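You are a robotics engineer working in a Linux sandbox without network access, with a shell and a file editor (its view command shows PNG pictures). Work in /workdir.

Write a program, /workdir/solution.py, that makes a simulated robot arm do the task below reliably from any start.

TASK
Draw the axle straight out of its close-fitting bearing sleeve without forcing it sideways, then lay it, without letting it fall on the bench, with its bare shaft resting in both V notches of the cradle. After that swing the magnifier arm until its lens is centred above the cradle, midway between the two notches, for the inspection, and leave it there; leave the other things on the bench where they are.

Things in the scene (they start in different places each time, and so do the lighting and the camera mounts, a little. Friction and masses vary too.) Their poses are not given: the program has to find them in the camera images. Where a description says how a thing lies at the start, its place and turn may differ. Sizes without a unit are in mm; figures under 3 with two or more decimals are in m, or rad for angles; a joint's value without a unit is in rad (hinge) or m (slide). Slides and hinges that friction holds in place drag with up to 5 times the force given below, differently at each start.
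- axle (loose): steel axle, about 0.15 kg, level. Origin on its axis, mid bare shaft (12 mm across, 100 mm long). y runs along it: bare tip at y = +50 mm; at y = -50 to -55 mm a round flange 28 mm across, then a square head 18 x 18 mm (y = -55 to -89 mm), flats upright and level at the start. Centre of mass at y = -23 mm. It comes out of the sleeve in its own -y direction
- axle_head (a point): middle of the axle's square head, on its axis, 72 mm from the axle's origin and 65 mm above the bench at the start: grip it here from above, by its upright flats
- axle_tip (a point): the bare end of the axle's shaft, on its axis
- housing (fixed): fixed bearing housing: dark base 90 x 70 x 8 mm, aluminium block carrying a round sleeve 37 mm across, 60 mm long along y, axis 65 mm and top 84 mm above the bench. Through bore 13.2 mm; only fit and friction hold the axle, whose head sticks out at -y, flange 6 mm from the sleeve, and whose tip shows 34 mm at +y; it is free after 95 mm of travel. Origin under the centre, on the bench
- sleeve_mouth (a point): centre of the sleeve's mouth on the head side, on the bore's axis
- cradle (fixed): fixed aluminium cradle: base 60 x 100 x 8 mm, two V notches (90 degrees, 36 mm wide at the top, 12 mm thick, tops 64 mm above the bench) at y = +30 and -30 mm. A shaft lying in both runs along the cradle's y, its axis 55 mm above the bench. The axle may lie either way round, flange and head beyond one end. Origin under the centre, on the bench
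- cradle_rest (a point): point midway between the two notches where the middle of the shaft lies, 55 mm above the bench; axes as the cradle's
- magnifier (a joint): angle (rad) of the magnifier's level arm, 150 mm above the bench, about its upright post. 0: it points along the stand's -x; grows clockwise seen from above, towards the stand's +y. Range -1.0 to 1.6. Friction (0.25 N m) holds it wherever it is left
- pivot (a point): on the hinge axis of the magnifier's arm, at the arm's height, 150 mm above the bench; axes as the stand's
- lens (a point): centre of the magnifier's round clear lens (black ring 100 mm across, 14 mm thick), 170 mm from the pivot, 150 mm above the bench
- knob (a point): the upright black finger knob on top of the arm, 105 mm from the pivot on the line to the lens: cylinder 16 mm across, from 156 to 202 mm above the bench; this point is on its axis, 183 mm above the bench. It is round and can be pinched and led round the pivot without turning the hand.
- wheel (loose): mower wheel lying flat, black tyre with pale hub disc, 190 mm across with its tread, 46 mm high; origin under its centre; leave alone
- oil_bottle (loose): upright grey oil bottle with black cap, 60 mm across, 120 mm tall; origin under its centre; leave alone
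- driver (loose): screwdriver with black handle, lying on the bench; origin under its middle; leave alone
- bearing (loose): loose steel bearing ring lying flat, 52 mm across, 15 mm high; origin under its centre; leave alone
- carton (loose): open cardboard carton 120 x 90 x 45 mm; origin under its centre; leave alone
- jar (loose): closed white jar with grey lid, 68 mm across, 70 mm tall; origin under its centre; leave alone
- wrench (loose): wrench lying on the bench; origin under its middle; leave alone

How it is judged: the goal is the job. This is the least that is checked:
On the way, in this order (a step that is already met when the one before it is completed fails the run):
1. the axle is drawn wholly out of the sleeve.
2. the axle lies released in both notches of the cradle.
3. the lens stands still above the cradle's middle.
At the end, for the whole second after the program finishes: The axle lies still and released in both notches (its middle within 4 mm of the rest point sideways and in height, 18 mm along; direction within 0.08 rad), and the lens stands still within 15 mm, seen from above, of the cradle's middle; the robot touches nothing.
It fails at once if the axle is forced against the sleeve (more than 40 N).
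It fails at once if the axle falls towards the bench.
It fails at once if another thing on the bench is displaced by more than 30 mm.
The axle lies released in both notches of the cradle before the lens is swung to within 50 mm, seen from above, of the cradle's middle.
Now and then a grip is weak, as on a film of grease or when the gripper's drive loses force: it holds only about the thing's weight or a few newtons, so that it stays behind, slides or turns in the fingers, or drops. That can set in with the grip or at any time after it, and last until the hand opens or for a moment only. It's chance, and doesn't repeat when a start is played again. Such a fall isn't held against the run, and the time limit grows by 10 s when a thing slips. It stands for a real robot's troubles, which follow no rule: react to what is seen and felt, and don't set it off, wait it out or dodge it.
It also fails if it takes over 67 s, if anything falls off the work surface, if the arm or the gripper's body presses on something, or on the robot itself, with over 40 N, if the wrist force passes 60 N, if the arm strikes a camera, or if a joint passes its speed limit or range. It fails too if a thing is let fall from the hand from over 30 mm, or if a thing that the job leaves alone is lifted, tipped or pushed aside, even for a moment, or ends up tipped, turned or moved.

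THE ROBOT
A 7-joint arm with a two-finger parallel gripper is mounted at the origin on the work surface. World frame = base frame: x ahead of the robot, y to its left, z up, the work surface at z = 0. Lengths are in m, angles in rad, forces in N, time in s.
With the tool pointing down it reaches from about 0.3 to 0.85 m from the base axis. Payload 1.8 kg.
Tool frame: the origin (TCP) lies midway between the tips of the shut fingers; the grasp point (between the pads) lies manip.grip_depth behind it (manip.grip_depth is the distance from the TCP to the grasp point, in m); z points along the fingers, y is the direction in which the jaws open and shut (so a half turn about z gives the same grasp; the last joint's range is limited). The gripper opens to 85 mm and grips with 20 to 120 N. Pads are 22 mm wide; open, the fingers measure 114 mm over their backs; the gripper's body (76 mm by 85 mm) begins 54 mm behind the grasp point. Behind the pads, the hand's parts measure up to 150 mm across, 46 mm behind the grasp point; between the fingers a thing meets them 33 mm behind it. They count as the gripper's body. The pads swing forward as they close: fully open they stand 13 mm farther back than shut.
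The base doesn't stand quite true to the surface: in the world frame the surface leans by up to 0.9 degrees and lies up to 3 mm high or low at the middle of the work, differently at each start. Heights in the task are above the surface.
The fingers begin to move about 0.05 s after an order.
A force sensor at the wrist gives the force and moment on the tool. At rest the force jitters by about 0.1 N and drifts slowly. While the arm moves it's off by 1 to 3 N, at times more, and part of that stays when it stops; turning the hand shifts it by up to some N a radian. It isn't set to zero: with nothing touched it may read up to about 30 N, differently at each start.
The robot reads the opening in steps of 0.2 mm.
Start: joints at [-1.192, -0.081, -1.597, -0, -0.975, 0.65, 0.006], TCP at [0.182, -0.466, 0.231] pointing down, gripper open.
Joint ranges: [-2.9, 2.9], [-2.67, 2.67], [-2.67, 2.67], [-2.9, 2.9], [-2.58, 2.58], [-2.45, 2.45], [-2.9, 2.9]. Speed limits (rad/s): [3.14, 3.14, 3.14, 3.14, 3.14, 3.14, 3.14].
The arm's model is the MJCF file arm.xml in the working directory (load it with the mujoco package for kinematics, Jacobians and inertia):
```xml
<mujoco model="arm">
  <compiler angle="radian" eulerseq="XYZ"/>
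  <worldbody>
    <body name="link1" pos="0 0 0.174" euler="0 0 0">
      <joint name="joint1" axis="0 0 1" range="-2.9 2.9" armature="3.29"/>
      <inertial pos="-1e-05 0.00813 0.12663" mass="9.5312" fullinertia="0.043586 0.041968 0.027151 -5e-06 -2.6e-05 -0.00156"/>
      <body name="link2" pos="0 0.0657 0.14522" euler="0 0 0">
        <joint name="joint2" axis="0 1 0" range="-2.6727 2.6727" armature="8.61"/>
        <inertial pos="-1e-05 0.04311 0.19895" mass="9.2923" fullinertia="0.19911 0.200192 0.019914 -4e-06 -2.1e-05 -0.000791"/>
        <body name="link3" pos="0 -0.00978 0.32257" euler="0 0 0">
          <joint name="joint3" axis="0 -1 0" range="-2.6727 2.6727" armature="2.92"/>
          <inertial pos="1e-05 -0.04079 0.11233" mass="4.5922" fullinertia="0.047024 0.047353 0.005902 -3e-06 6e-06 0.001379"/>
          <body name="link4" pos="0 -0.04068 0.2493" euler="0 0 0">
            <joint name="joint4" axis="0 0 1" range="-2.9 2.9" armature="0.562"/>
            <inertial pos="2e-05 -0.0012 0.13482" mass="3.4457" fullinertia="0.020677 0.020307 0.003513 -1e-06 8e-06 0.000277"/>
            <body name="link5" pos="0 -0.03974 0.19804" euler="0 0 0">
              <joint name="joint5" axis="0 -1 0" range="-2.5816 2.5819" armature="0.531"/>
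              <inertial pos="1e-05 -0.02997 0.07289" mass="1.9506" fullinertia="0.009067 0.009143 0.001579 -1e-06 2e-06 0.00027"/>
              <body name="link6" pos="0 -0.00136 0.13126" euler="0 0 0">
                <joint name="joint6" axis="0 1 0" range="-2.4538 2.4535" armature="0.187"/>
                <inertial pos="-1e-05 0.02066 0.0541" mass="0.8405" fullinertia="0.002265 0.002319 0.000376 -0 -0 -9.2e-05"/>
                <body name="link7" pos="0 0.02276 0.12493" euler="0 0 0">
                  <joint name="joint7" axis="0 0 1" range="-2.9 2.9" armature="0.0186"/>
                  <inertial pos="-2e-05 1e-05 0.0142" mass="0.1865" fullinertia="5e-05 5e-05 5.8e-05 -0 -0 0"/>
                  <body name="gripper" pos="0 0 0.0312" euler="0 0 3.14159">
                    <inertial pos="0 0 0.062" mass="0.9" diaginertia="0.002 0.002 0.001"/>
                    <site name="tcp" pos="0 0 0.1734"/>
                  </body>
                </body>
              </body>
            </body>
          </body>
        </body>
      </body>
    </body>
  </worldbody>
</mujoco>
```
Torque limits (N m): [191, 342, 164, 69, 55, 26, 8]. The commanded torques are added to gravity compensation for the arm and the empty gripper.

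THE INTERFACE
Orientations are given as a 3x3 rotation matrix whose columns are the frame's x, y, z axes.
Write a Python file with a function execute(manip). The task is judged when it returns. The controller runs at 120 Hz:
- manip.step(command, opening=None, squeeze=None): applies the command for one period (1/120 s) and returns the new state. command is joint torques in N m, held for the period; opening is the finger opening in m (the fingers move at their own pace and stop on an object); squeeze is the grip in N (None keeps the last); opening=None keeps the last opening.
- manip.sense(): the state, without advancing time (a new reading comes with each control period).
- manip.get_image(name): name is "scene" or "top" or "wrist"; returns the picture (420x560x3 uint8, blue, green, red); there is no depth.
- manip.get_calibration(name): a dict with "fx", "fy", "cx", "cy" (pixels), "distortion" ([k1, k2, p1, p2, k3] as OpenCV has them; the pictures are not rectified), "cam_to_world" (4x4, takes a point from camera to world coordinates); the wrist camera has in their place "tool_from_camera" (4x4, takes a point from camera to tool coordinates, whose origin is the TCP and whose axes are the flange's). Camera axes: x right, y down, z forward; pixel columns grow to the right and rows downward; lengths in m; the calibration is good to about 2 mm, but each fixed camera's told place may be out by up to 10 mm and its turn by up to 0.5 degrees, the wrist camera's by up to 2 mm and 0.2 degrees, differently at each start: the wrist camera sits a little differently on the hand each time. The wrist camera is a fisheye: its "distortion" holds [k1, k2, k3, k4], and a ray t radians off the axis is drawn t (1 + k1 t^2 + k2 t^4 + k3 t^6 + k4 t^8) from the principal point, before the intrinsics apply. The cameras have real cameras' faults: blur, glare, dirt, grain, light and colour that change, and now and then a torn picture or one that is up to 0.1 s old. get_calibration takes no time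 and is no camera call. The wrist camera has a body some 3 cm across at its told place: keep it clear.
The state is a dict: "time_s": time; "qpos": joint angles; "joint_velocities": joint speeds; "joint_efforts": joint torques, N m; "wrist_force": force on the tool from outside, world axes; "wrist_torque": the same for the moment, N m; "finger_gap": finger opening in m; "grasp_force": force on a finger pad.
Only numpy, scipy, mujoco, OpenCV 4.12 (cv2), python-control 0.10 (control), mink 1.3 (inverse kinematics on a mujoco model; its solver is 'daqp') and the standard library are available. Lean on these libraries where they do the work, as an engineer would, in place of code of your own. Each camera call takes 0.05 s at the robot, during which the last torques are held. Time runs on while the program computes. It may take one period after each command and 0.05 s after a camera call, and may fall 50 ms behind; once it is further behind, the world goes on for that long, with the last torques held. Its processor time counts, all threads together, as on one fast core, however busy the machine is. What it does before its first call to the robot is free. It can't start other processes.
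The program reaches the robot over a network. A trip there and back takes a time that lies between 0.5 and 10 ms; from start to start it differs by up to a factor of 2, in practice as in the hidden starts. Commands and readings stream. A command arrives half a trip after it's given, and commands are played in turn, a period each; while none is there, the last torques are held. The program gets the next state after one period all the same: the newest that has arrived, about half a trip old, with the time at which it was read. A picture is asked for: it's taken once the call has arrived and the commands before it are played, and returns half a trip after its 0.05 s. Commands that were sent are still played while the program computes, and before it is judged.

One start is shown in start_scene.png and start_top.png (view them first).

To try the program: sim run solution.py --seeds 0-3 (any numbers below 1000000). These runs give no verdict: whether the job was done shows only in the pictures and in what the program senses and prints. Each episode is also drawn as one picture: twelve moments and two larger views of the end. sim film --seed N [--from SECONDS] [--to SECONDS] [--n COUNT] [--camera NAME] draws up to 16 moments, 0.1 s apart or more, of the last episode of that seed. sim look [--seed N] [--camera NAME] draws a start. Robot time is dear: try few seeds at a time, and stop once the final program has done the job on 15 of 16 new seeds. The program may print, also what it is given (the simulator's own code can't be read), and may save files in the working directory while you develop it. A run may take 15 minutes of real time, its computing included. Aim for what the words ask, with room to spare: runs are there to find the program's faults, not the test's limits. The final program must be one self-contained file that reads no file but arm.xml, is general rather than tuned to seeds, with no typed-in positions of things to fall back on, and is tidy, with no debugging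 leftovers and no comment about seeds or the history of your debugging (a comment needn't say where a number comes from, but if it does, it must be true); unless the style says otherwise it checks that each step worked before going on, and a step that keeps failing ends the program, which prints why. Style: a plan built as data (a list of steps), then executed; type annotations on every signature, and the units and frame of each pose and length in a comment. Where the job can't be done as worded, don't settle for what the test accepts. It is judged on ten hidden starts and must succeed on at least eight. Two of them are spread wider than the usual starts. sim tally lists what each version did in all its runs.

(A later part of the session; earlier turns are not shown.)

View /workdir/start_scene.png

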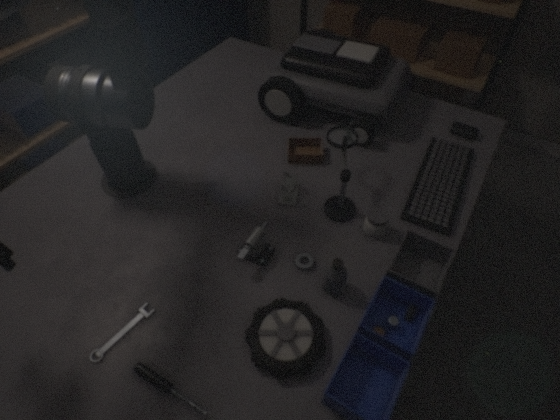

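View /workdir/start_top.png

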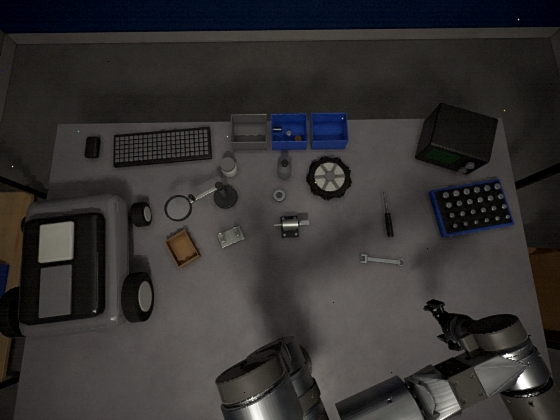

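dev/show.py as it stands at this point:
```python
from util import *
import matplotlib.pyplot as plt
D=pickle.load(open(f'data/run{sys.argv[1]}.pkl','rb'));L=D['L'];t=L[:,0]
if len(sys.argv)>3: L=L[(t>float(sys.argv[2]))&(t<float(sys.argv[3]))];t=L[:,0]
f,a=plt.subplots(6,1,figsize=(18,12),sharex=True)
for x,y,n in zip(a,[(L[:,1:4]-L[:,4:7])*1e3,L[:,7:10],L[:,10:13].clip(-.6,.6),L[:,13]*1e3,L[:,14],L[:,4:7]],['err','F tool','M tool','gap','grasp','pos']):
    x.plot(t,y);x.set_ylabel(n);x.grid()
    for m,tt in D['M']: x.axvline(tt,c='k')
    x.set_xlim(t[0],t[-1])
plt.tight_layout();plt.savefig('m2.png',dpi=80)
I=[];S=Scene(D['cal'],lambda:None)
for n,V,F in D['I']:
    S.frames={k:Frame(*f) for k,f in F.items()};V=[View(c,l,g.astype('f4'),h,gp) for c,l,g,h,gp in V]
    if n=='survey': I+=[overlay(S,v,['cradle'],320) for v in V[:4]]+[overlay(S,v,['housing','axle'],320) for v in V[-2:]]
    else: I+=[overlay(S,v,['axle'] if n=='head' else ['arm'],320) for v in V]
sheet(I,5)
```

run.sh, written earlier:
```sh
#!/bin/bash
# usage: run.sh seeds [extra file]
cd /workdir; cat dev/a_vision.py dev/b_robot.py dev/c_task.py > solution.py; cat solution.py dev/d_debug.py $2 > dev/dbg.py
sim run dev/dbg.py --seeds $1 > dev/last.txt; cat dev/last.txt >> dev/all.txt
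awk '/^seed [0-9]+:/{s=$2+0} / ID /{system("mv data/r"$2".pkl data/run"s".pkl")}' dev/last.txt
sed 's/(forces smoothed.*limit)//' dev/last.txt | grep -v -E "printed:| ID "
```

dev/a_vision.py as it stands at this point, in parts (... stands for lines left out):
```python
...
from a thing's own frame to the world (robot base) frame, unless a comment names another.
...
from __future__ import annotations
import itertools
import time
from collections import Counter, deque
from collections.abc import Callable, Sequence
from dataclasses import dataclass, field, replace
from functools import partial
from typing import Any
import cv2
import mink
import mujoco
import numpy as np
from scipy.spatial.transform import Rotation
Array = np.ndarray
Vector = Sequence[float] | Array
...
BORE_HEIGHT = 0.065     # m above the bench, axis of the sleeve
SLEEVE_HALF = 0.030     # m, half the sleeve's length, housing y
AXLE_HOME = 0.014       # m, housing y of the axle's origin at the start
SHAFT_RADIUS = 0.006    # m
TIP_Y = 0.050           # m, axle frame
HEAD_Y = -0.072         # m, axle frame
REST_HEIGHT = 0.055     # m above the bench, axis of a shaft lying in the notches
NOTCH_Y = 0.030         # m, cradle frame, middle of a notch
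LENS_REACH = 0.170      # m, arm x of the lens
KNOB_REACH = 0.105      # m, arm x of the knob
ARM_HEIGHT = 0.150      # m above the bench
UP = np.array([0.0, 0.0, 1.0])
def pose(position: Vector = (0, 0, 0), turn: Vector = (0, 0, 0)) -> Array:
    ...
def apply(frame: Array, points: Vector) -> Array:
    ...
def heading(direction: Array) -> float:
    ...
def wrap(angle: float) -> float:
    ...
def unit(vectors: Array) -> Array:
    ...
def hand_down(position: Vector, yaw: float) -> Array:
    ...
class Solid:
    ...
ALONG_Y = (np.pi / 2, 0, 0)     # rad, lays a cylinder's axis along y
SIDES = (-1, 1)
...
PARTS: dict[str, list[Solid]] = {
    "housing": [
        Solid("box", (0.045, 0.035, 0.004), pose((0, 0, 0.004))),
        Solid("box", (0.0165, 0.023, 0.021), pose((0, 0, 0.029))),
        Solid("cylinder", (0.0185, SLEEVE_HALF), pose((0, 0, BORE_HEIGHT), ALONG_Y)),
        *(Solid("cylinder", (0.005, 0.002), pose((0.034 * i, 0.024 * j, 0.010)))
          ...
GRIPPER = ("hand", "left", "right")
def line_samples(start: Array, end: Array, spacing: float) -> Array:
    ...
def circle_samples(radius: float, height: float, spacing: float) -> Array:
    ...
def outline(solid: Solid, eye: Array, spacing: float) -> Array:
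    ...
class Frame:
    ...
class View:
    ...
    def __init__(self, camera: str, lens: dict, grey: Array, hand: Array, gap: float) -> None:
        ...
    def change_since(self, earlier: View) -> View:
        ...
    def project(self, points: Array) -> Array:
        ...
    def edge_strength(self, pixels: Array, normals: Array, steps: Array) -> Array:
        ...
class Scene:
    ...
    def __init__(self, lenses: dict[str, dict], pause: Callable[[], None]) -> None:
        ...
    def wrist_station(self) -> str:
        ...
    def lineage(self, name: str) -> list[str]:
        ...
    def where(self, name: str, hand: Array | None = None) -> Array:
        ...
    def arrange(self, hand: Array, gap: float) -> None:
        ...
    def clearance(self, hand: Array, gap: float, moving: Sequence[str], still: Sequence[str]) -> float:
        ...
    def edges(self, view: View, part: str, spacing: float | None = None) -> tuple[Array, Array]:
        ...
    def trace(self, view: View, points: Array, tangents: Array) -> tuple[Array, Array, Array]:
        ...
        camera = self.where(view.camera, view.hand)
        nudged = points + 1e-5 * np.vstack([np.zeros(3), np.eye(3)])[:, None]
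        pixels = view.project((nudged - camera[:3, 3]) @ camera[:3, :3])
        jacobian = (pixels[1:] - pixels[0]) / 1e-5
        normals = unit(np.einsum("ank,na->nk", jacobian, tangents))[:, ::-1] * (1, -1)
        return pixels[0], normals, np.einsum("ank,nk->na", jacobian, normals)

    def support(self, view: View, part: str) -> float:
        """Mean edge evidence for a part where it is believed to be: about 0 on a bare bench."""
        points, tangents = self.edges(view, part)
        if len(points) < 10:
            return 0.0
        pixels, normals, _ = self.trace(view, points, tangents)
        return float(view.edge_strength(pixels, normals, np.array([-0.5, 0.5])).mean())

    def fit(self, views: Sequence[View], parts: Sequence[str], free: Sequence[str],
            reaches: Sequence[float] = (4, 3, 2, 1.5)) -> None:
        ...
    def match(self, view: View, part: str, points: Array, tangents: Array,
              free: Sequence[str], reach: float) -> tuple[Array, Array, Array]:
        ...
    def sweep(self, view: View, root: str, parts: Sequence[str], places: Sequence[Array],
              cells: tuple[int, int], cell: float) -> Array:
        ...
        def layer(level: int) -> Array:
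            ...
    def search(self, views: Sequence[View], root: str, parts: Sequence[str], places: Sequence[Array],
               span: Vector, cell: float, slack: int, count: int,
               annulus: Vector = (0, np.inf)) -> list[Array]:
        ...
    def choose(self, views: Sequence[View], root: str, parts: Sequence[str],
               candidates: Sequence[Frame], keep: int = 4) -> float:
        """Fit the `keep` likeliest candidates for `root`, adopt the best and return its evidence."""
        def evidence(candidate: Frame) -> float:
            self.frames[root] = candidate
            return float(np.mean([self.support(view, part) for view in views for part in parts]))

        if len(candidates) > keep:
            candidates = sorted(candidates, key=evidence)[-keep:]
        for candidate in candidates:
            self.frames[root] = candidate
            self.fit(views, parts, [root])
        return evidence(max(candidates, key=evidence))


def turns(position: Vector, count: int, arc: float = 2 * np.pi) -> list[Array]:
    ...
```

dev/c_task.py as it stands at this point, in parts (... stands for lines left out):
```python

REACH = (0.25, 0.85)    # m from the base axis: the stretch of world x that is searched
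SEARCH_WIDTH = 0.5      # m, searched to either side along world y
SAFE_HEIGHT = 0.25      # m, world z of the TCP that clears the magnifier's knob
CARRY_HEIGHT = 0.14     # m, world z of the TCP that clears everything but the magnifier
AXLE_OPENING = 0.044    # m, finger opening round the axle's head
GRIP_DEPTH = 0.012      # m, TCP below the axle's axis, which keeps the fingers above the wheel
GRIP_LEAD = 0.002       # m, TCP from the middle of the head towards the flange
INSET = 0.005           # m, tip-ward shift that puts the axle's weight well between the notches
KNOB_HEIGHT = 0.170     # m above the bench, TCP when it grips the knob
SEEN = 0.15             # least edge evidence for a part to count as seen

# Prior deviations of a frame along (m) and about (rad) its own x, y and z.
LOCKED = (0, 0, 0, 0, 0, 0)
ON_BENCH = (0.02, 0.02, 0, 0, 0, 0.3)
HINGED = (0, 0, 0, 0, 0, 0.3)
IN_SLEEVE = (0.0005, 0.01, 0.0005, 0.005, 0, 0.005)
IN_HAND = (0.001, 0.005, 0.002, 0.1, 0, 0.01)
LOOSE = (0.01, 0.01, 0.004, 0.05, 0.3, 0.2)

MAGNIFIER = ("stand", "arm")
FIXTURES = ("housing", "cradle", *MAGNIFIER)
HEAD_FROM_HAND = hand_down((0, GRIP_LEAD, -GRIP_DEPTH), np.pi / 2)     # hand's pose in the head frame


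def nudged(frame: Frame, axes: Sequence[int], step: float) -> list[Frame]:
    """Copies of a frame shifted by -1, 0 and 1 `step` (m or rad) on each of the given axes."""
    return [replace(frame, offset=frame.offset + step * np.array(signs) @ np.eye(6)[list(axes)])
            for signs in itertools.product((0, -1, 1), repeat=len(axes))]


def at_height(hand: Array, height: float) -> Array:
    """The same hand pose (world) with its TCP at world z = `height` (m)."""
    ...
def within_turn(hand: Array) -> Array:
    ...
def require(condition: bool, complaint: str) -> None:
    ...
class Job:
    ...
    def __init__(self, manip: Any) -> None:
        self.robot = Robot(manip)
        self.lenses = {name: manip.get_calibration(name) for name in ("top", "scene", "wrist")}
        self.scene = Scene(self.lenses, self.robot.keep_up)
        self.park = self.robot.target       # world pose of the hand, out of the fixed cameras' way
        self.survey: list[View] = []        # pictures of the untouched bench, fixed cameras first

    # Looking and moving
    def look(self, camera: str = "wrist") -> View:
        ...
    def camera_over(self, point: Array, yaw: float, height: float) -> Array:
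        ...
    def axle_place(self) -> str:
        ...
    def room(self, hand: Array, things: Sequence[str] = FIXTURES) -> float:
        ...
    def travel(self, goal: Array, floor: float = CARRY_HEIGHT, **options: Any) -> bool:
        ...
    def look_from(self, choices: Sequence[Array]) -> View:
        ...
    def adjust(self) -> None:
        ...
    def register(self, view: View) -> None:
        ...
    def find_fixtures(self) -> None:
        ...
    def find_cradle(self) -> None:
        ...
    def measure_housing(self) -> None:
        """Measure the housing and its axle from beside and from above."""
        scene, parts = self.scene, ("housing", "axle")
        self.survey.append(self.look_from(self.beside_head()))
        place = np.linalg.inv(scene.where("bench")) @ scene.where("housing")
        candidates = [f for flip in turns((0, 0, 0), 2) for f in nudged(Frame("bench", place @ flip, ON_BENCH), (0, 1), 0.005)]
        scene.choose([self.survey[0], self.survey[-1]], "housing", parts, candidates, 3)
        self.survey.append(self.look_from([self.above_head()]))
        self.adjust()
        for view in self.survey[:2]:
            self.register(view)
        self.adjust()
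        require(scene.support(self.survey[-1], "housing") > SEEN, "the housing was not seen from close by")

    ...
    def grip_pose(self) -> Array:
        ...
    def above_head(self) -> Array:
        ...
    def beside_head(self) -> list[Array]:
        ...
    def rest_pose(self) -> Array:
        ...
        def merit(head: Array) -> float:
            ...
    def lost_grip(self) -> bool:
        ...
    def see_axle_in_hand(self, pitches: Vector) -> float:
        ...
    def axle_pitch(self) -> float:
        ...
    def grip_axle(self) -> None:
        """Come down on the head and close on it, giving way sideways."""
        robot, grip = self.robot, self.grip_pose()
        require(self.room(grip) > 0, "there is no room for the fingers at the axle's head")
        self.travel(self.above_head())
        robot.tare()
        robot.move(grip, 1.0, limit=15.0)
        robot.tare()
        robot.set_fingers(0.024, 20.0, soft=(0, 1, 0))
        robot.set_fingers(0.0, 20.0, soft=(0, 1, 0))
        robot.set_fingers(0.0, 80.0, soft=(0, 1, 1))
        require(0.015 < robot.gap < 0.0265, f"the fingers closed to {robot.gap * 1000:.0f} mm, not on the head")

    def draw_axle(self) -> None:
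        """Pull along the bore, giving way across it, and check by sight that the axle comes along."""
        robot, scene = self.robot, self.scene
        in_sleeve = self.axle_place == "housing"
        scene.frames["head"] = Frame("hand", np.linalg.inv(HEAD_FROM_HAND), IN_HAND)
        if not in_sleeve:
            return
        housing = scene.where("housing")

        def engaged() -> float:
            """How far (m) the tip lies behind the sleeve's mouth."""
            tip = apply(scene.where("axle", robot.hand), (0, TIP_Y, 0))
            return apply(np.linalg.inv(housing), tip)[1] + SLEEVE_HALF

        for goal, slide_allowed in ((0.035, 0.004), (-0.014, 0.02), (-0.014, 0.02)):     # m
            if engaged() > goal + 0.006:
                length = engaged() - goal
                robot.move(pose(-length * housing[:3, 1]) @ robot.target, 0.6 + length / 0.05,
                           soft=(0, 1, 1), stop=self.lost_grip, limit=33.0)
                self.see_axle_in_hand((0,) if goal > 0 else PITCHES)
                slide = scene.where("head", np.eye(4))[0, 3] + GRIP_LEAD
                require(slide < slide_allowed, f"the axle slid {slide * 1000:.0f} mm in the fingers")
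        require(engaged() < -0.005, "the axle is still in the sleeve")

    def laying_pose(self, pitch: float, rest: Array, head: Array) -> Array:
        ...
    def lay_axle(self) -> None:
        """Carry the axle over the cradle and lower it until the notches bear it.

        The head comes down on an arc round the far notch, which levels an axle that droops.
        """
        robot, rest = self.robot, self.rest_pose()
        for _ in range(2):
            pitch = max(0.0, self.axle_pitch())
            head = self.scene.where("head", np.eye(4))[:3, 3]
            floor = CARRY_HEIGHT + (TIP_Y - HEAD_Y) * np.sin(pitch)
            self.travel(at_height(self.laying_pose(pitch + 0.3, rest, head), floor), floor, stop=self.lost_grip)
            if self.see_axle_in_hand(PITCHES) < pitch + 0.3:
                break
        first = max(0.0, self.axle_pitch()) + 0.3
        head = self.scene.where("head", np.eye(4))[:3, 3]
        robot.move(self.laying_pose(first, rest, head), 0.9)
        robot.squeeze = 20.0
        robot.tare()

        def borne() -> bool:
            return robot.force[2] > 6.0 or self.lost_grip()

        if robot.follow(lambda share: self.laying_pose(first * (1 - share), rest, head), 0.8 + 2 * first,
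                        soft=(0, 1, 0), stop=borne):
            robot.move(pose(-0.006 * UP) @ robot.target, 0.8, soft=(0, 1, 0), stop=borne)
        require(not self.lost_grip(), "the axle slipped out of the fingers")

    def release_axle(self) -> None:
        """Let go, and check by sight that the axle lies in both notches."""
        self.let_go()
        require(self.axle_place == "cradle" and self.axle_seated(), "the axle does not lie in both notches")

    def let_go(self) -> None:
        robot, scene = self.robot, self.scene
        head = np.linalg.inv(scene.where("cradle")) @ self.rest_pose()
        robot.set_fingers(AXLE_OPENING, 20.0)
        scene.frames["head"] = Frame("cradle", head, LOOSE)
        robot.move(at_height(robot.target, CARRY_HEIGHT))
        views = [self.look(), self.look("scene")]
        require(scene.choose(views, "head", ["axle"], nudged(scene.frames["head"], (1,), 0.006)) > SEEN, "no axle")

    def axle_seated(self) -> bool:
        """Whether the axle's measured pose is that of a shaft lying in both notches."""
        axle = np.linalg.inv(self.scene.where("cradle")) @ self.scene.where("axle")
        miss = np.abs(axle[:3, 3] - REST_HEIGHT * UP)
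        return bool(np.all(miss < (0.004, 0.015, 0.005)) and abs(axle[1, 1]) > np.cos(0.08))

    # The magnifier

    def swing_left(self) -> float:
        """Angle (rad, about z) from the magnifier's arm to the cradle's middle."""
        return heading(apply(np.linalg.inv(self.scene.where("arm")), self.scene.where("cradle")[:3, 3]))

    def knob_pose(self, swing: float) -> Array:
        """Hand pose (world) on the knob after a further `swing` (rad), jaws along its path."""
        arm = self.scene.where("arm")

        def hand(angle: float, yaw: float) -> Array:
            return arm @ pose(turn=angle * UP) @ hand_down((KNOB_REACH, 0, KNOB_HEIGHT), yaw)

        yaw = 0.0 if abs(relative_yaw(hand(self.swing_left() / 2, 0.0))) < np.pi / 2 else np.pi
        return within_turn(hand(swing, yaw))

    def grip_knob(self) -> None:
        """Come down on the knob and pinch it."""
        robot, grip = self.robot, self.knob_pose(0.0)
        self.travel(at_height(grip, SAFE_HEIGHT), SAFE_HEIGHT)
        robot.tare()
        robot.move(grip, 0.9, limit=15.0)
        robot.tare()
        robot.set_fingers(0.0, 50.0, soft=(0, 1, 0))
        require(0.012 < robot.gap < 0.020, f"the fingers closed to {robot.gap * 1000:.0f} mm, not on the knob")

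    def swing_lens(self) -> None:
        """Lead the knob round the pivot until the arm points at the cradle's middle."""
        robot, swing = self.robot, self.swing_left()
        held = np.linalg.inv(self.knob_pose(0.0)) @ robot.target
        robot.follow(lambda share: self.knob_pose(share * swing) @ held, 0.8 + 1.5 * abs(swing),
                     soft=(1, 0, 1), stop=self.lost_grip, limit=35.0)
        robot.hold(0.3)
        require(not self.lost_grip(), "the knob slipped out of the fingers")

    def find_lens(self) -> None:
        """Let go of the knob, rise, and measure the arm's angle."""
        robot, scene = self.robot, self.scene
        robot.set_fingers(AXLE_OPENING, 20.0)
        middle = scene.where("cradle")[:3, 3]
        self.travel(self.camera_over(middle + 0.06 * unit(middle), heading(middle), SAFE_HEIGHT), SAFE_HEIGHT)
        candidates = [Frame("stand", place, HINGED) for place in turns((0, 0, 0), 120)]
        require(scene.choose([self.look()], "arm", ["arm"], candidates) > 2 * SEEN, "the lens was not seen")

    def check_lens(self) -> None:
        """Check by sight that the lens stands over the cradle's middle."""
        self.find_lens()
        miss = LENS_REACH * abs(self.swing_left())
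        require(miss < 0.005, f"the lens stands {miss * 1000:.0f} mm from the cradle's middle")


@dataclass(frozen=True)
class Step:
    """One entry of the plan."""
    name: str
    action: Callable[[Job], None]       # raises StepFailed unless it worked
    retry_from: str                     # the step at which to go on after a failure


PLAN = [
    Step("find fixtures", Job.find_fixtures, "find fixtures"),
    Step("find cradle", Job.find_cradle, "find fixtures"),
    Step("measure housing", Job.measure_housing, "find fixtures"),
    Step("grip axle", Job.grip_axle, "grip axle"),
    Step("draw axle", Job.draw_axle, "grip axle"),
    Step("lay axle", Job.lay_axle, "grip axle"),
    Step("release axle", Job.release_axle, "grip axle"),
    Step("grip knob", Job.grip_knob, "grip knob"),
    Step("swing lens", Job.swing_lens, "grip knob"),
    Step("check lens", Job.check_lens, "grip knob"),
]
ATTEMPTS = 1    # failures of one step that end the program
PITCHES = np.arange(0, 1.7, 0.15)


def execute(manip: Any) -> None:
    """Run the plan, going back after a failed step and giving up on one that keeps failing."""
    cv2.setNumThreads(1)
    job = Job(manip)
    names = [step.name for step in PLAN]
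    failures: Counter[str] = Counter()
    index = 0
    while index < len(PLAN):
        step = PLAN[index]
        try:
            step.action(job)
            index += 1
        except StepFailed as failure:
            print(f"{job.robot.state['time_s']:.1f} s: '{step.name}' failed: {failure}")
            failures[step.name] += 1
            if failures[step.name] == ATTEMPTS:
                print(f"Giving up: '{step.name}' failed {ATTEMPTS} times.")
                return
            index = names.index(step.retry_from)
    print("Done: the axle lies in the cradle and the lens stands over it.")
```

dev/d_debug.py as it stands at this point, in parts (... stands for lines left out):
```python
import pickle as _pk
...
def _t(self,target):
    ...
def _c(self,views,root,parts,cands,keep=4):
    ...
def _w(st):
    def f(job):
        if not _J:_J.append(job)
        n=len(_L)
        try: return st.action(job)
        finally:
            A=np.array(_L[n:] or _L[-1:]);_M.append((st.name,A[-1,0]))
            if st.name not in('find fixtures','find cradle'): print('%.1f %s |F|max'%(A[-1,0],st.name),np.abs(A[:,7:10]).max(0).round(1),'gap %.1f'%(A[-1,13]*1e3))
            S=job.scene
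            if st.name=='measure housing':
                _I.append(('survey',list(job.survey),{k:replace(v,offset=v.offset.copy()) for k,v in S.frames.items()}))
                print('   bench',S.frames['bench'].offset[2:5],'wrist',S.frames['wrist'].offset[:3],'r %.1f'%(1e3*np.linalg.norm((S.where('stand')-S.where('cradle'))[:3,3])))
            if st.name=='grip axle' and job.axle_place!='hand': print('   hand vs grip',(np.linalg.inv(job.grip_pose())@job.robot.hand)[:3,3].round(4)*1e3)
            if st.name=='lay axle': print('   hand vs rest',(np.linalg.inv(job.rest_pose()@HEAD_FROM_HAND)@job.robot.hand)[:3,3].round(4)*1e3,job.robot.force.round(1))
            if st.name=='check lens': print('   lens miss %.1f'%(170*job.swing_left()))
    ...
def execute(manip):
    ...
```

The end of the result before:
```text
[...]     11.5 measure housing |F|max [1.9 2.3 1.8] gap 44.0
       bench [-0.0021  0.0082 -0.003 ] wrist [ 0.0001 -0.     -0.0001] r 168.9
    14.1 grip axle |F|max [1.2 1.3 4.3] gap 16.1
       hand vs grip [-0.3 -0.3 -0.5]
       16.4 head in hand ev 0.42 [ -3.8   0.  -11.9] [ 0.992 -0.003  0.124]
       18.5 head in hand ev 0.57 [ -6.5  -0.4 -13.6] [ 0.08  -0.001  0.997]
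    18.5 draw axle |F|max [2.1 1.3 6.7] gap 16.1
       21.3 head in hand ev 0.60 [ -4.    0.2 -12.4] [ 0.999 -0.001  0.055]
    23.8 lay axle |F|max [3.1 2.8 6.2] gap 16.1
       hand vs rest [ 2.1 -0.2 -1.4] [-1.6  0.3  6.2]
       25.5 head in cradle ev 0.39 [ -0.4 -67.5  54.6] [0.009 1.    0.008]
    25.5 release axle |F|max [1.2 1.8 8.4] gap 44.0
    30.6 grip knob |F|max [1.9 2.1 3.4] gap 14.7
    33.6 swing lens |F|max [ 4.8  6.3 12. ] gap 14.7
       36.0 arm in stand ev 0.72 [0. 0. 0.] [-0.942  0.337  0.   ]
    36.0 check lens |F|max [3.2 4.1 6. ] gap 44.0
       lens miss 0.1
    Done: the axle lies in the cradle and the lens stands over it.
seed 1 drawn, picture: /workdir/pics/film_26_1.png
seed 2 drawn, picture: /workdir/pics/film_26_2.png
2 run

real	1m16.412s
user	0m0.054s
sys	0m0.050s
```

```bash
cd /workdir; python dev/show.py 2
```

View /workdir/m.png

View /workdir/m2.png

View /workdir/pics/film_26_2.png

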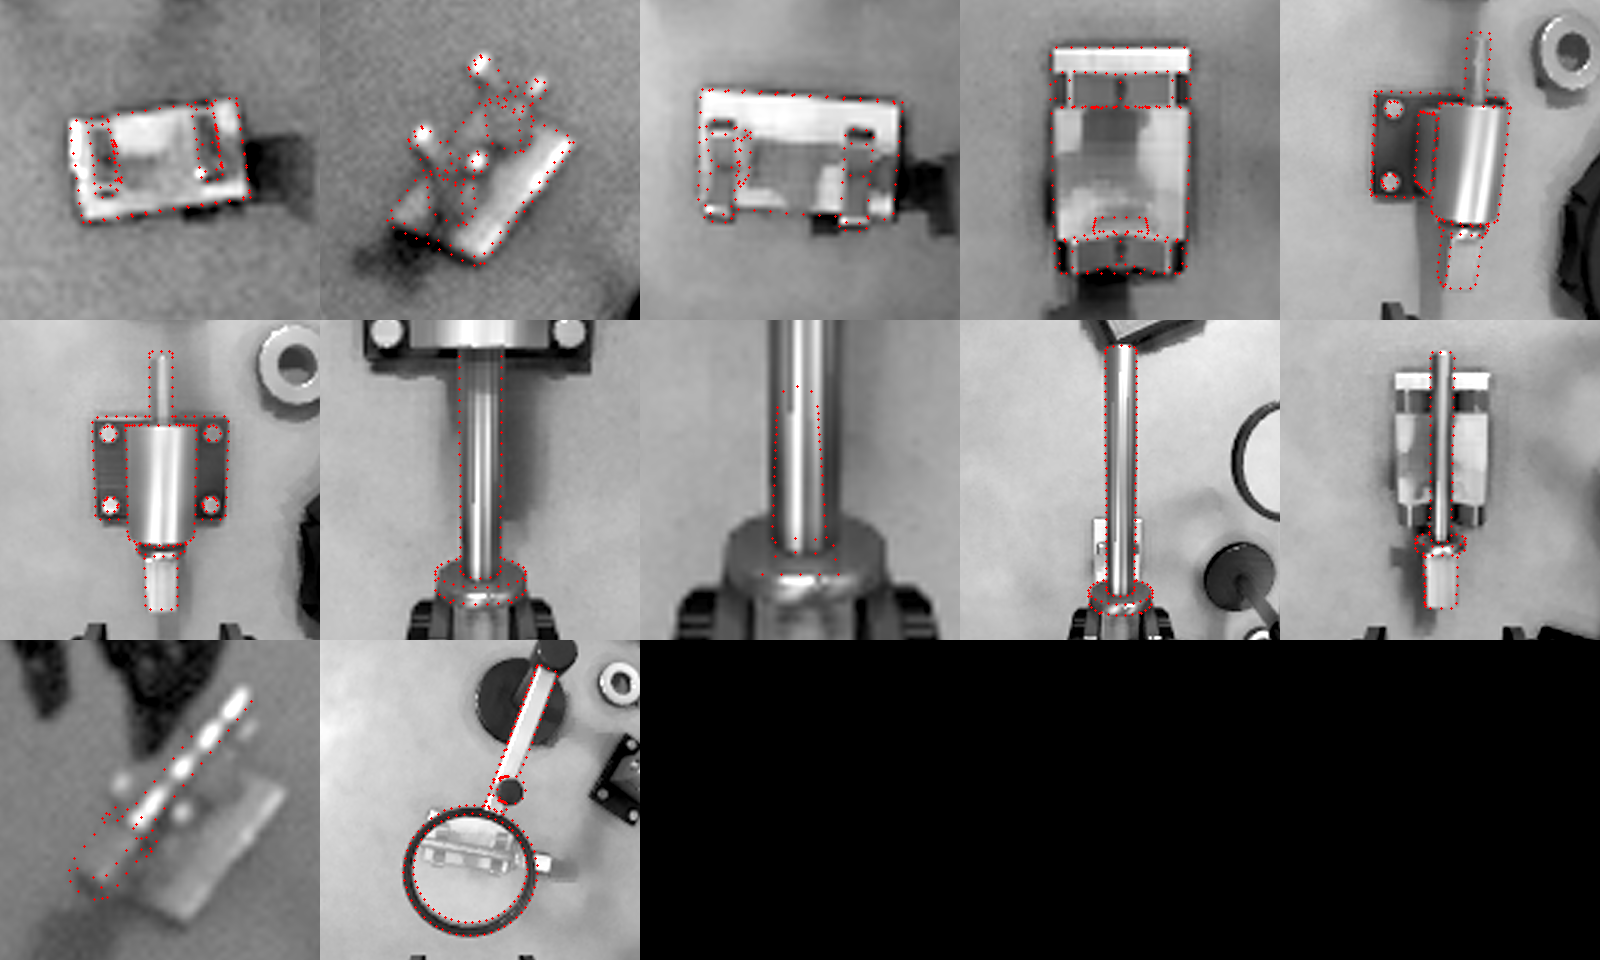

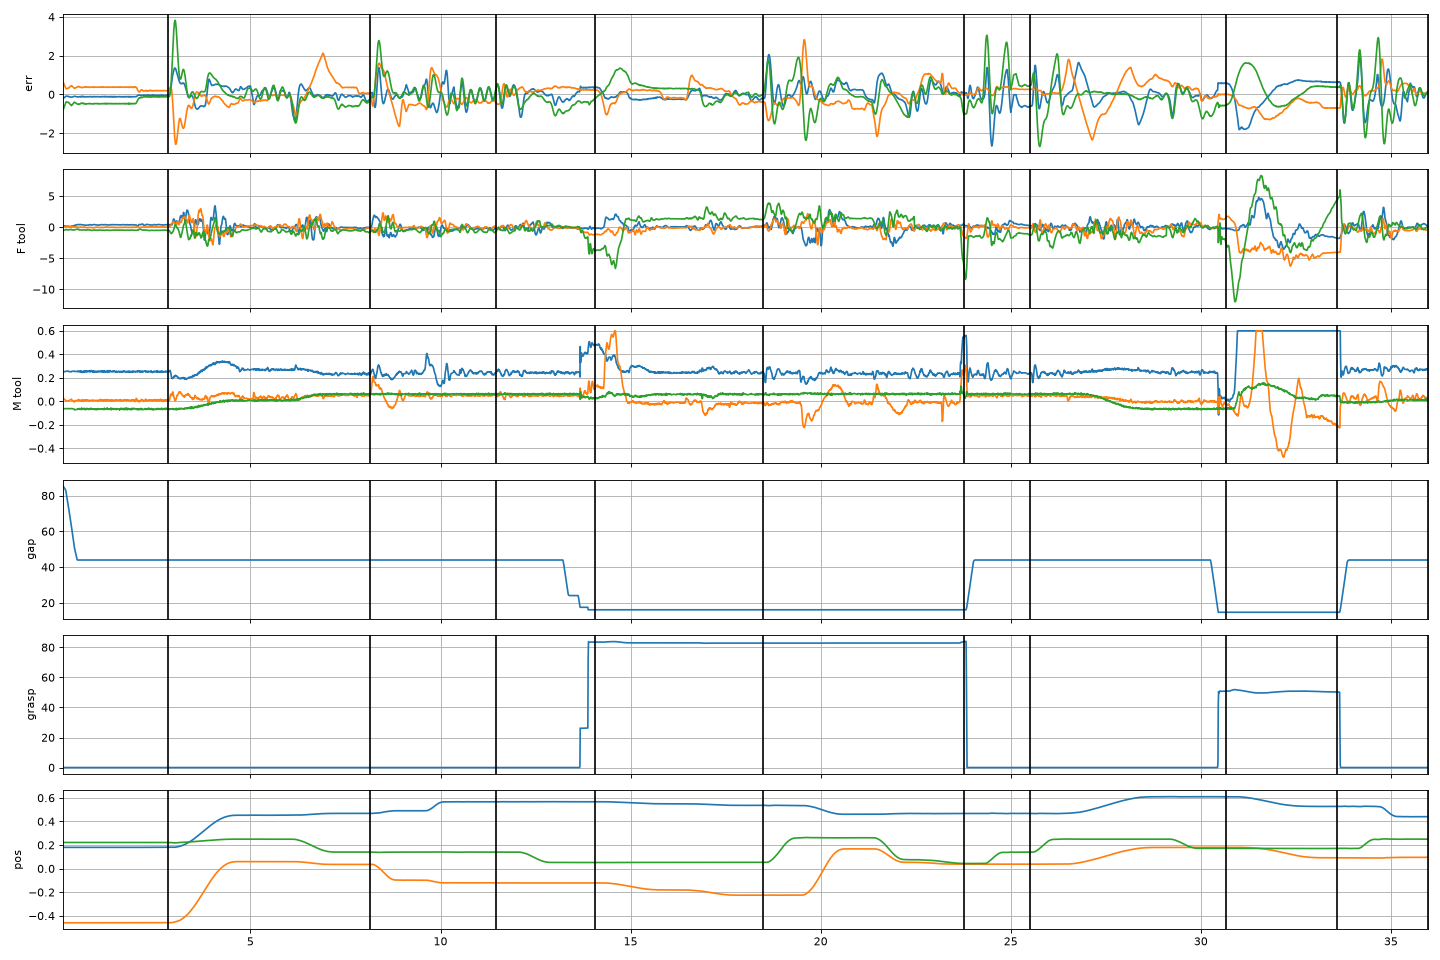

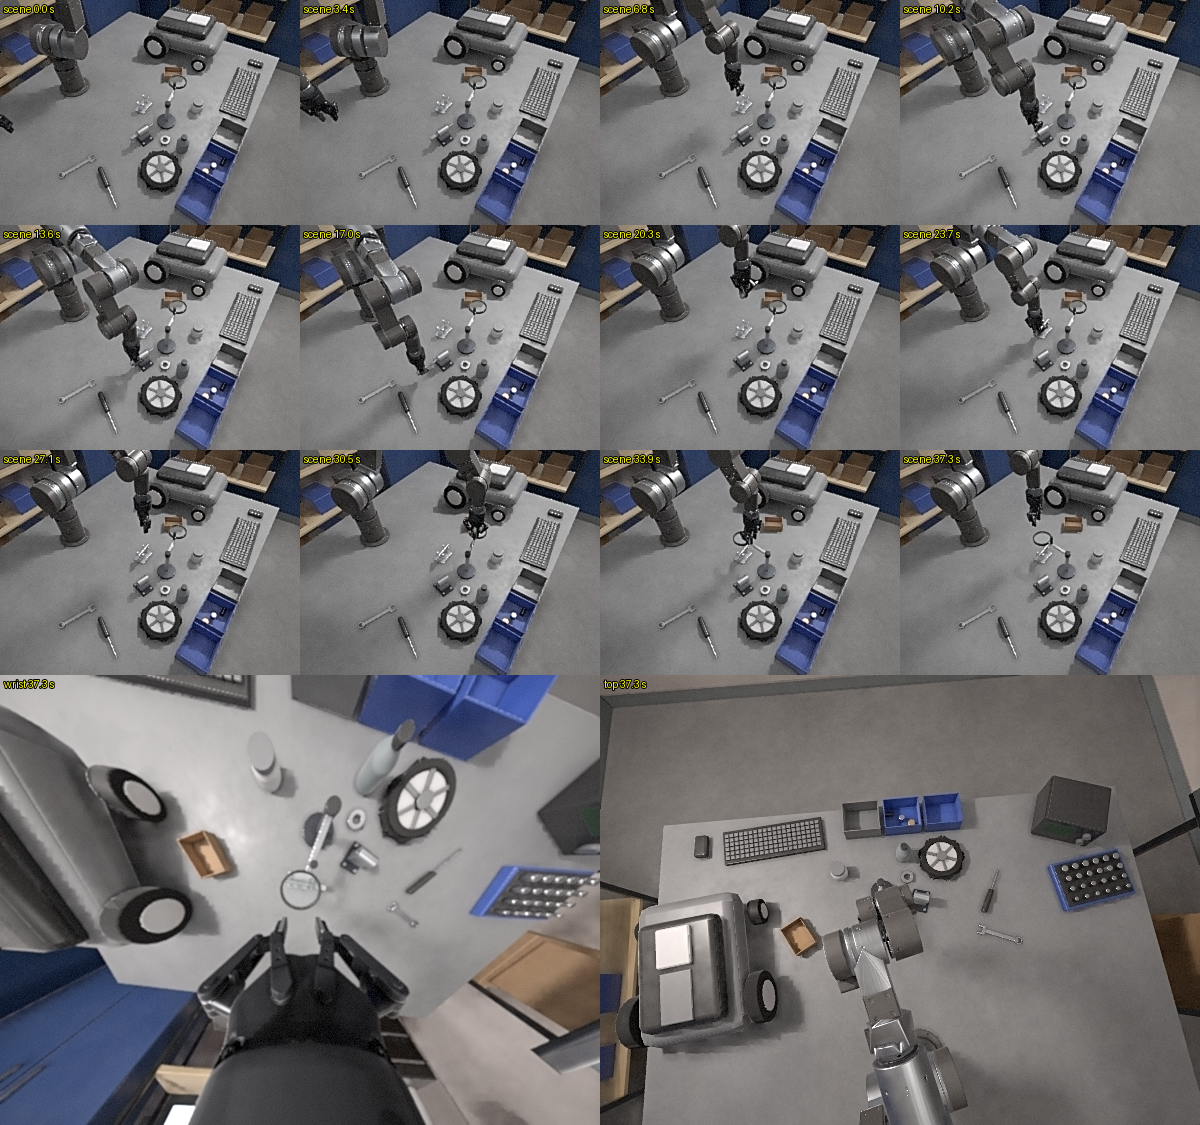

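```bash
cd /workdir; cat > dev/ed.py <<'E'
class F:
    def __init__(s,n): s.n='/workdir/dev/'+n; s.s=open(s.n).read()
    def r(s,a,b):
        assert a in s.s,a
        s.s=s.s.replace(a,b); s.w()
    def between(s,a,b,t):
        i=s.s.index(a);j=s.s.index(b,i) if b else len(s.s);s.s=s.s[:i]+t+s.s[j:];s.w()
    def w(s): open(s.n,'w').write(s.s)
E
cd dev; python - <<'E'
from ed import F
v=F('a_vision.py')
v.between("    def support(","    def fit(",'''    def evidence(self, view: View, part: str) -> Array:
        """Edge evidence at each visible edge point of a part, where it is believed to be."""
        points, tangents = self.edges(view, part)
        if len(points) < 10:
            return np.zeros(1)
        pixels, normals, _ = self.trace(view, points, tangents)
        return view.edge_strength(pixels, normals, np.array([-0.5, 0.5])).mean(axis=1)

''')
v.between('        """Fit the `keep` likeliest',"\n\ndef turns",'''        """Fit the `keep` likeliest candidates for `root`, adopt the best, return its mean evidence."""
        def gather(candidate: Frame) -> list[Array]:
            self.frames[root] = candidate
            return [self.evidence(view, part) for view in views for part in parts]

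        def significance(candidate: Frame) -> float:
            return sum(values.sum() / len(values) ** 0.5 for values in gather(candidate))

        if len(candidates) > keep:
            candidates = sorted(candidates, key=significance)[-keep:]
        for candidate in candidates:
            self.frames[root] = candidate
            self.fit(views, parts, [root])
        return float(np.concatenate(gather(max(candidates, key=significance))).mean())
''')
t=F('c_task.py')
t.r('scene.support(self.survey[-1], "housing")','scene.evidence(self.survey[-1], "housing").mean()')
t.between("GRIP_LEAD =","INSET","")
t.r("(0, GRIP_LEAD, -GRIP_DEPTH)","(0, 0, -GRIP_DEPTH)");t.r(" + GRIP_LEAD","")
t.r("0.0, 80.0, soft","0.0, 45.0, soft")
t.r("        robot.squeeze = 20.0\n","")
t.r("(0.035, 0.004)","(0.035, 0.006)")
t.between("    def release_axle","    def axle_seated",'''    def let_go(self) -> None:
        """Open the fingers and rise clear of the axle."""
        robot = self.robot
        robot.set_fingers(AXLE_OPENING, 20.0)
        robot.tare()
        robot.move(at_height(robot.target, max(CARRY_HEIGHT, robot.target[2, 3])))

    def sleeve_places(self) -> list[Frame]:
        """Head frames of an axle drawn any part of the way out of the sleeve."""
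        return [Frame("housing", pose((0, AXLE_HOME + HEAD_Y - drawn, BORE_HEIGHT)), IN_SLEEVE)
                for drawn in np.arange(-0.004, 0.09, 0.004)]

    def cradle_places(self) -> list[Frame]:
        """Head frames of an axle lying in both notches, either way round."""
        return [Frame("cradle", flip @ pose((0, HEAD_Y + shift, REST_HEIGHT)), LOOSE)
                for flip in turns((0, 0, 0), 2) for shift in np.arange(-0.012, 0.013, 0.004)]

    def find_axle(self) -> None:
        """Let go and see where the axle is: in the sleeve, in the cradle or fallen."""
        scene, places = self.scene, self.sleeve_places() + self.cradle_places()
        self.let_go()
        near = [f for f in places
                if np.linalg.norm((scene.where(f.parent) @ f.guess - self.robot.hand)[:2, 3]) < 0.12]
        if near and scene.choose([self.look(), self.look("scene")], "head", ["axle"], near) > CLEARLY_SEEN:
            return
        scene.frames["head"] = places[0]
        self.travel(self.park)
        views = [self.look("top"), self.look("scene")]
        changes = [view.change_since(before) for view, before in zip(views, self.survey)]
        lying = [p @ LYING for p in turns((np.mean(REACH), 0, 0), 60)]
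        fallen = scene.search([changes[0], views[0], changes[1]], "head", ["axle"], lying,
                              (np.ptp(REACH) / 2, SEARCH_WIDTH), 0.004, 1, 3)
        candidates = [Frame("bench", p @ flip, LOOSE) for p in fallen for flip in (np.eye(4), END_FOR_END)]
        require(scene.choose(views + changes, "head", ["axle"], places + candidates, 8) > SEEN / 2,
                "the axle is nowhere to be seen")
        views.append(self.look_from(self.beside_head()))
        if self.axle_place == "bench":
            head = np.linalg.inv(scene.where("bench")) @ scene.where("head")
            scene.choose(views, "head", ["axle"], [f for flip in (np.eye(4), END_FOR_END)
                                                   for f in nudged(Frame("bench", head @ flip, LOOSE), (0, 1), 0.005)])
        views.append(self.look_from([self.above_head()]))
        require(scene.choose(views, "head", ["axle"], nudged(scene.frames["head"], (4,), 0.5)) > SEEN,
                "the axle was not seen from close by")

    def release_axle(self) -> None:
        """Let go, and check by sight that the axle lies in both notches."""
        self.find_axle()
        require(self.axle_seated(), "the axle does not lie in both notches")

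''')
t.r("SEEN = 0.15 ","CLEARLY_SEEN = 0.25     # least edge evidence that needs no second opinion\nSEEN = 0.15 ")
t.r("\n\ndef nudged","""LYING = pose((0, 0, 0.0156), (-0.08, 0, 0))     # head's pose, bench frame, with flange and tip on the bench
# Head frame of a lying axle turned end for end about its middle, in its former head frame.
END_FOR_END = np.linalg.inv(LYING) @ pose((0, 0.105, 0), (0, 0, np.pi)) @ LYING


def nudged""")
t.r('''        """Whether the axle's measured pose is that of a shaft lying in both notches."""
''','''        """Whether the axle's measured pose is that of a shaft lying in both notches."""
        if self.axle_place != "cradle":
            return False
''')
t.between("@dataclass(frozen=True)\nclass Step",None,'''@dataclass(frozen=True)
class Step:
    """One entry of the plan."""
    name: str
    action: Callable[[Job], None]                   # raises StepFailed unless it worked
    retry_from: str                                 # the step at which to go on after a failure
    skip_if: Callable[[Job], bool] | None = None    # true when there is nothing for it to do


PLAN = [
    Step("find fixtures", Job.find_fixtures, "find fixtures"),
    Step("find cradle", Job.find_cradle, "find fixtures"),
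    Step("measure housing", Job.measure_housing, "find fixtures"),
    Step("find axle", Job.find_axle, "find axle", Job.axle_measured),
    Step("grip axle", Job.grip_axle, "find axle", Job.axle_seated),
    Step("draw axle", Job.draw_axle, "find axle", Job.axle_seated),
    Step("lay axle", Job.lay_axle, "find axle", Job.axle_seated),
    Step("release axle", Job.release_axle, "find axle", Job.axle_seated),
    Step("find lens", Job.find_lens, "find lens", Job.lens_measured),
    Step("grip knob", Job.grip_knob, "find lens", Job.lens_centred),
    Step("swing lens", Job.swing_lens, "find lens", Job.lens_centred),
    Step("release knob", Job.release_knob, "find lens", Job.lens_centred),
]
ATTEMPTS = 4    # failures of one step that end the program


def execute(manip: Any) -> None:
    """Run the plan, going back after a failed step and giving up on one that keeps failing."""
    cv2.setNumThreads(1)
    job = Job(manip)
    names = [step.name for step in PLAN]
    failures: Counter[str] = Counter()
    index = 0
    while index < len(PLAN):
        step = PLAN[index]
        try:
            if not (step.skip_if and step.skip_if(job)):
                step.action(job)
            index += 1
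        except StepFailed as failure:
            print(f"{job.robot.state['time_s']:.1f} s: '{step.name}' failed: {failure}")
            failures[step.name] += 1
            if failures[step.name] == ATTEMPTS:
                print(f"Giving up: '{step.name}' failed {ATTEMPTS} times.")
                return
            index = names.index(step.retry_from)
    print("Done: the axle lies in the cradle and the lens stands over it.")
''')
t.between("    def check_lens","\n\n@dataclass",'''    def lens_measured(self) -> bool:
        """Whether the magnifier is untouched since it was last seen."""
        return "arm" not in self.touched

    def lens_centred(self) -> bool:
        """Whether the lens was last seen within 5 mm, along its path, of the cradle's middle."""
        return LENS_REACH * abs(self.swing_left()) < 0.005

    def release_knob(self) -> None:
        """Let go, and check by sight that the lens stands over the cradle's middle."""
        self.find_lens()
        require(self.lens_centred(), f"the lens is still {self.swing_left():.2f} rad from the cradle's middle")
''')
t.r('''"the lens was not seen")\n''','''"the lens was not seen")\n        self.touched.discard("arm")\n''')
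t.r("        self.travel(at_height(grip, SAFE_HEIGHT), SAFE_HEIGHT)\n","        self.touched.add(\"arm\")\n        self.travel(at_height(grip, SAFE_HEIGHT), SAFE_HEIGHT)\n")
t.r("        require(self.room(grip) > 0,","        self.touched.add(\"axle\")\n        require(self.room(grip) > 0,")
t.r("fixed cameras first\n","fixed cameras first\n        self.touched: set[str] = set()      # parts that may have moved since they were seen\n")
t.r('''        if near and scene.choose([self.look(), self.look("scene")], "head", ["axle"], near) > CLEARLY_SEEN:
            return
        scene.frames["head"] = places[0]
''','''        if not near or scene.choose([self.look(), self.look("scene")], "head", ["axle"], near) < CLEARLY_SEEN:
            self.search_bench(places)
        self.touched.discard("axle")

    def search_bench(self, places: list[Frame]) -> None:
        """Seek the axle with the fixed cameras, at `places` and all over the bench, then close by."""
        scene = self.scene
        scene.frames["head"] = places[0]
''')
t.r("    def axle_seated",'''    def axle_measured(self) -> bool:
        """Whether the axle is untouched since it was last seen."""
        return "axle" not in self.touched

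    def axle_seated''')
t.r("\n# Prior deviations","PITCHES = np.arange(0, 1.7, 0.15)   # rad, tip down: how the axle may have turned in the fingers\n\n# Prior deviations")
F('d_debug.py').r("check lens","release knob")
E
cd ..; time dev/run.sh 0; dev/run.sh 3-7
```

```text
seed 0: ran (38.43 s)
  peaks : {'wrist_N': 10.12, 'joint_speed': 0.69}
       6.2 cradle in bench ev 0.25 [412.6 152.6   0. ] [-0.378 -0.926  0.   ]
       7.8 cradle in bench ev 0.25 [413.2 151.9   0. ] [-0.377 -0.926  0.   ]
    12.0 measure housing |F|max [4.3 3.4 2.2] gap 44.0
       bench [0.0031 0.0099 0.0016] wrist [-0.0002  0.     -0.0001] r 169.7
    14.6 grip axle |F|max [1.6 1.  1.5] gap 16.9
       hand vs grip [-0.2 -0.3 -0.3]
       16.9 head in hand ev 0.46 [ -4.2   0.2 -11.8] [ 0.998 -0.002  0.056]
       19.1 head in hand ev 0.63 [ -3.3   0.3 -12.3] [ 1.    -0.002  0.021]
    19.1 draw axle |F|max [2.1 1.5 9.5] gap 16.9
       22.1 head in hand ev 0.68 [ -3.8   0.3 -12.2] [ 1.    -0.001  0.009]
    24.8 lay axle |F|max [3.1 3.2 6.5] gap 16.9
       hand vs rest [4.1 0.2 0.3] [-0.  -0.6  6.5]
       26.8 head in cradle ev 0.40 [ 0.2 66.3 54.7] [-0.014 -1.     0.01 ]
    26.8 release axle |F|max [1.2 1.4 7.9] gap 44.0
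    31.5 grip knob |F|max [2.5 2.9 3.4] gap 14.7
    34.8 swing lens |F|max [ 4.6  7.5 10.2] gap 14.7
       37.1 arm in stand ev 0.75 [0. 0. 0.] [-0.989  0.149  0.   ]
    37.1 release knob |F|max [3.5 4.5 6.8] gap 44.0
       lens miss 0.2
    Done: the axle lies in the cradle and the lens stands over it.
seed 0 drawn, picture: /workdir/pics/film_27_0.png
1 run
seed 3: ran (38.64 s)
  peaks : {'wrist_N': 11.43, 'joint_speed': 0.69}
    12.5 measure housing |F|max [3.  2.8 2.7] gap 44.0
       bench [-0.008   0.0034 -0.0111] wrist [0.0002 0.0005 0.0001] r 168.7
    15.2 grip axle |F|max [1.1 1.3 4.5] gap 16.9
       hand vs grip [ 0.4 -0.2 -0.5]
       17.5 head in hand ev 0.55 [ -5.   -0.  -11.7] [ 0.998 -0.001  0.06 ]
       19.6 head in hand ev 0.52 [ -4.2  -0.  -12.7] [ 0.999 -0.003  0.051]
    19.6 draw axle |F|max [2.5 1.4 9.8] gap 16.9
       22.4 head in hand ev 0.58 [ -4.3   0.1 -12. ] [ 0.999 -0.003  0.032]
    25.1 lay axle |F|max [3.9 3.3 6.3] gap 16.9
       hand vs rest [ 4.5  0.1 -1. ] [-0.4  0.9  6.3]
       27.1 head in cradle ev 0.34 [ -1.1 -67.4  54.3] [-0.003  1.    -0.007]
    27.1 release axle |F|max [1.9 1.3 9.3] gap 44.0
    32.3 grip knob |F|max [2.4 2.3 6. ] gap 14.7
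    34.9 swing lens |F|max [ 4.4  5.6 11.5] gap 14.7
       37.3 arm in stand ev 0.76 [0. 0. 0.] [-0.85   0.526  0.   ]
    37.3 release knob |F|max [3.4 3.7 2.9] gap 44.0
       lens miss 0.4
    Done: the axle lies in the cradle and the lens stands over it.
seed 4: ran (37.28 s)
  peaks : {'wrist_N': 11.96, 'joint_speed': 0.7}
    11.7 measure housing |F|max [2.6 3.2 1.9] gap 44.0
       bench [ 0.0033 -0.0029  0.005 ] wrist [0.0004 0.0009 0.0004] r 170.5
    14.3 grip axle |F|max [1.  1.1 3.1] gap 16.9
       hand vs grip [-0.  -0.  -0.4]
       16.5 head in hand ev 0.64 [ -0.2   0.3 -12.1] [ 1.    -0.001  0.025]
       18.7 head in hand ev 0.68 [ -0.    0.2 -12. ] [ 1.    -0.     0.016]
    18.7 draw axle |F|max [1.4 2.1 6. ] gap 16.9
       21.0 head in hand ev 0.55 [ -0.2   0.2 -11.7] [ 1.    -0.001  0.023]
    23.8 lay axle |F|max [3.2 2.2 7. ] gap 16.9
       hand vs rest [ 0.5  0.5 -0.6] [ 1.  -0.9  7. ]
       25.8 head in cradle ev 0.34 [-0.3 66.  54.9] [-0.019 -1.     0.002]
    25.8 release axle |F|max [2.1 2.  9.6] gap 44.0
    30.7 grip knob |F|max [2.5 2.1 2.9] gap 14.7
    33.6 swing lens |F|max [ 4.7  5.1 12. ] gap 14.7
       36.0 arm in stand ev 0.76 [0. 0. 0.] [-0.925  0.379  0.   ]
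    36.0 release knob |F|max [2.6 3.  7.7] gap 44.0
       lens miss 0.9
    Done: the axle lies in the cradle and the lens stands over it.
seed 5: ran (39.27 s)
  peaks : {'wrist_N': 11.64, 'joint_speed': 0.69}
    12.8 measure housing |F|max [4.3 3.  2.8] gap 44.0
       bench [-0.001   0.0121  0.0015] wrist [-0.0002  0.0012  0.0005] r 171.1
    15.4 grip axle |F|max [1.  1.1 2. ] gap 16.9
       hand vs grip [-0.  -0.3 -0.2]
       17.7 head in hand ev 0.43 [  0.1   0.1 -11.8] [0.999 0.    0.037]
       19.9 head in hand ev 0.51 [  0.3   0.1 -11.7] [0.999 0.    0.033]
    19.9 draw axle |F|max [2.  2.  8.9] gap 16.9
       23.1 head in hand ev 0.64 [  0.2   0.2 -11.8] [ 1.    -0.     0.031]
    25.8 lay axle |F|max [2.6 4.5 6.4] gap 16.9
       hand vs rest [ 0.  -0.1 -0.6] [-0.4 -0.5  6.4]
       27.8 head in cradle ev 0.38 [ -0.3 -67.4  52.1] [ 0.007  1.    -0.003]
    27.8 release axle |F|max [1.2 2.  9.1] gap 44.0
    32.8 grip knob |F|max [2.  2.1 3. ] gap 14.7
    35.3 swing lens |F|max [ 4.1  2.7 11.8] gap 14.7
       38.0 arm in stand ev 0.74 [0. 0. 0.] [-0.791  0.612  0.   ]
    38.0 release knob |F|max [2.4 1.6 3. ] gap 44.0
       lens miss 1.6
    Done: the axle lies in the cradle and the lens stands over it.
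seed 6: ran (37.11 s)
  peaks : {'wrist_N': 12.48, 'joint_speed': 0.7}
    12.1 measure housing |F|max [4.3 2.7 2.2] gap 44.0
       bench [0.0077 0.0014 0.008 ] wrist [-0.0005  0.0003  0.0003] r 172.2
    14.7 grip axle |F|max [1.3 3.3 1.6] gap 16.9
       hand vs grip [-0.3 -0.3 -0.3]
       17.0 head in hand ev 0.44 [ -5.1   0.3 -11.8] [0.998 0.002 0.061]
       19.2 head in hand ev 0.53 [ -4.5   0.2 -12.1] [0.999 0.003 0.039]
    19.2 draw axle |F|max [2.3 1.3 7. ] gap 16.9
       21.7 head in hand ev 0.45 [ -4.3  -0.1 -12.1] [ 1.    -0.     0.025]
    24.1 lay axle |F|max [2.6 1.9 6. ] gap 16.9
       hand vs rest [ 4.9  0.5 -1.3] [-0.1 -0.5  6. ]
       26.1 head in cradle ev 0.27 [  0.7 -68.8  52.7] [ 0.02   1.    -0.005]
    26.1 release axle |F|max [1.3 1.5 6.7] gap 44.0
    31.0 grip knob |F|max [2.7 2.8 5.8] gap 14.7
    33.3 swing lens |F|max [ 3.7  7.8 12.7] gap 14.7
       35.8 arm in stand ev 0.60 [0. 0. 0.] [-0.711  0.704  0.   ]
    35.8 release knob |F|max [3.1 6.2 3.5] gap 44.0
       lens miss 2.0
    Done: the axle lies in the cradle and the lens stands over it.
seed 7: ran (38.18 s, 0.05 s of it while the program computed)
  peaks : {'wrist_N': 12.2, 'joint_speed': 0.69}
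    12.3 measure housing |F|max [2.8 2.8 2.5] gap 44.0
       bench [-0.0032  0.0083 -0.0088] wrist [0.0005 0.0005 0.0001] r 170.0
    14.9 grip axle |F|max [1.7 1.4 4.8] gap 16.9
       hand vs grip [-0.1  0.2 -0.6]
       17.3 head in hand ev 0.52 [ -4.7  -0.3 -11.6] [ 0.998 -0.     0.062]
       19.4 head in hand ev 0.58 [ -3.9  -0.3 -12.6] [ 0.998 -0.002  0.064]
    19.4 draw axle |F|max [2.  1.3 7.7] gap 16.9
       21.9 head in hand ev 0.58 [ -4.2  -0.2 -11.8] [ 0.999 -0.001  0.047]
    24.3 lay axle |F|max [2.9 1.9 6.3] gap 16.9
       hand vs rest [ 4.6  0.6 -2.1] [-0.9  0.2  6.2]
       26.3 head in cradle ev 0.36 [ -1.4 -67.6  54.6] [ 0.015  1.    -0.014]
    26.3 release axle |F|max [1.1 1.6 8.4] gap 44.0
    31.4 grip knob |F|max [2.1 3.2 3.3] gap 14.7
    34.5 swing lens |F|max [ 4.6  9.2 12.4] gap 14.7
       36.9 arm in stand ev 0.75 [0. 0. 0.] [-0.965  0.264  0.   ]
    36.9 release knob |F|max [4.5 7.4 8.1] gap 44.0
       lens miss 2.1
    Done: the axle lies in the cradle and the lens stands over it.
seed 3 drawn, picture: /workdir/pics/film_32_3.png
seed 4 drawn, picture: /workdir/pics/film_32_4.png
seed 5 drawn, picture: /workdir/pics/film_32_5.png
seed 6 drawn, picture: /workdir/pics/film_32_6.png
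seed 7 drawn, picture: /workdir/pics/film_32_7.png
5 run

real	1m20.045s
user	0m0.058s
sys	0m0.016s
```

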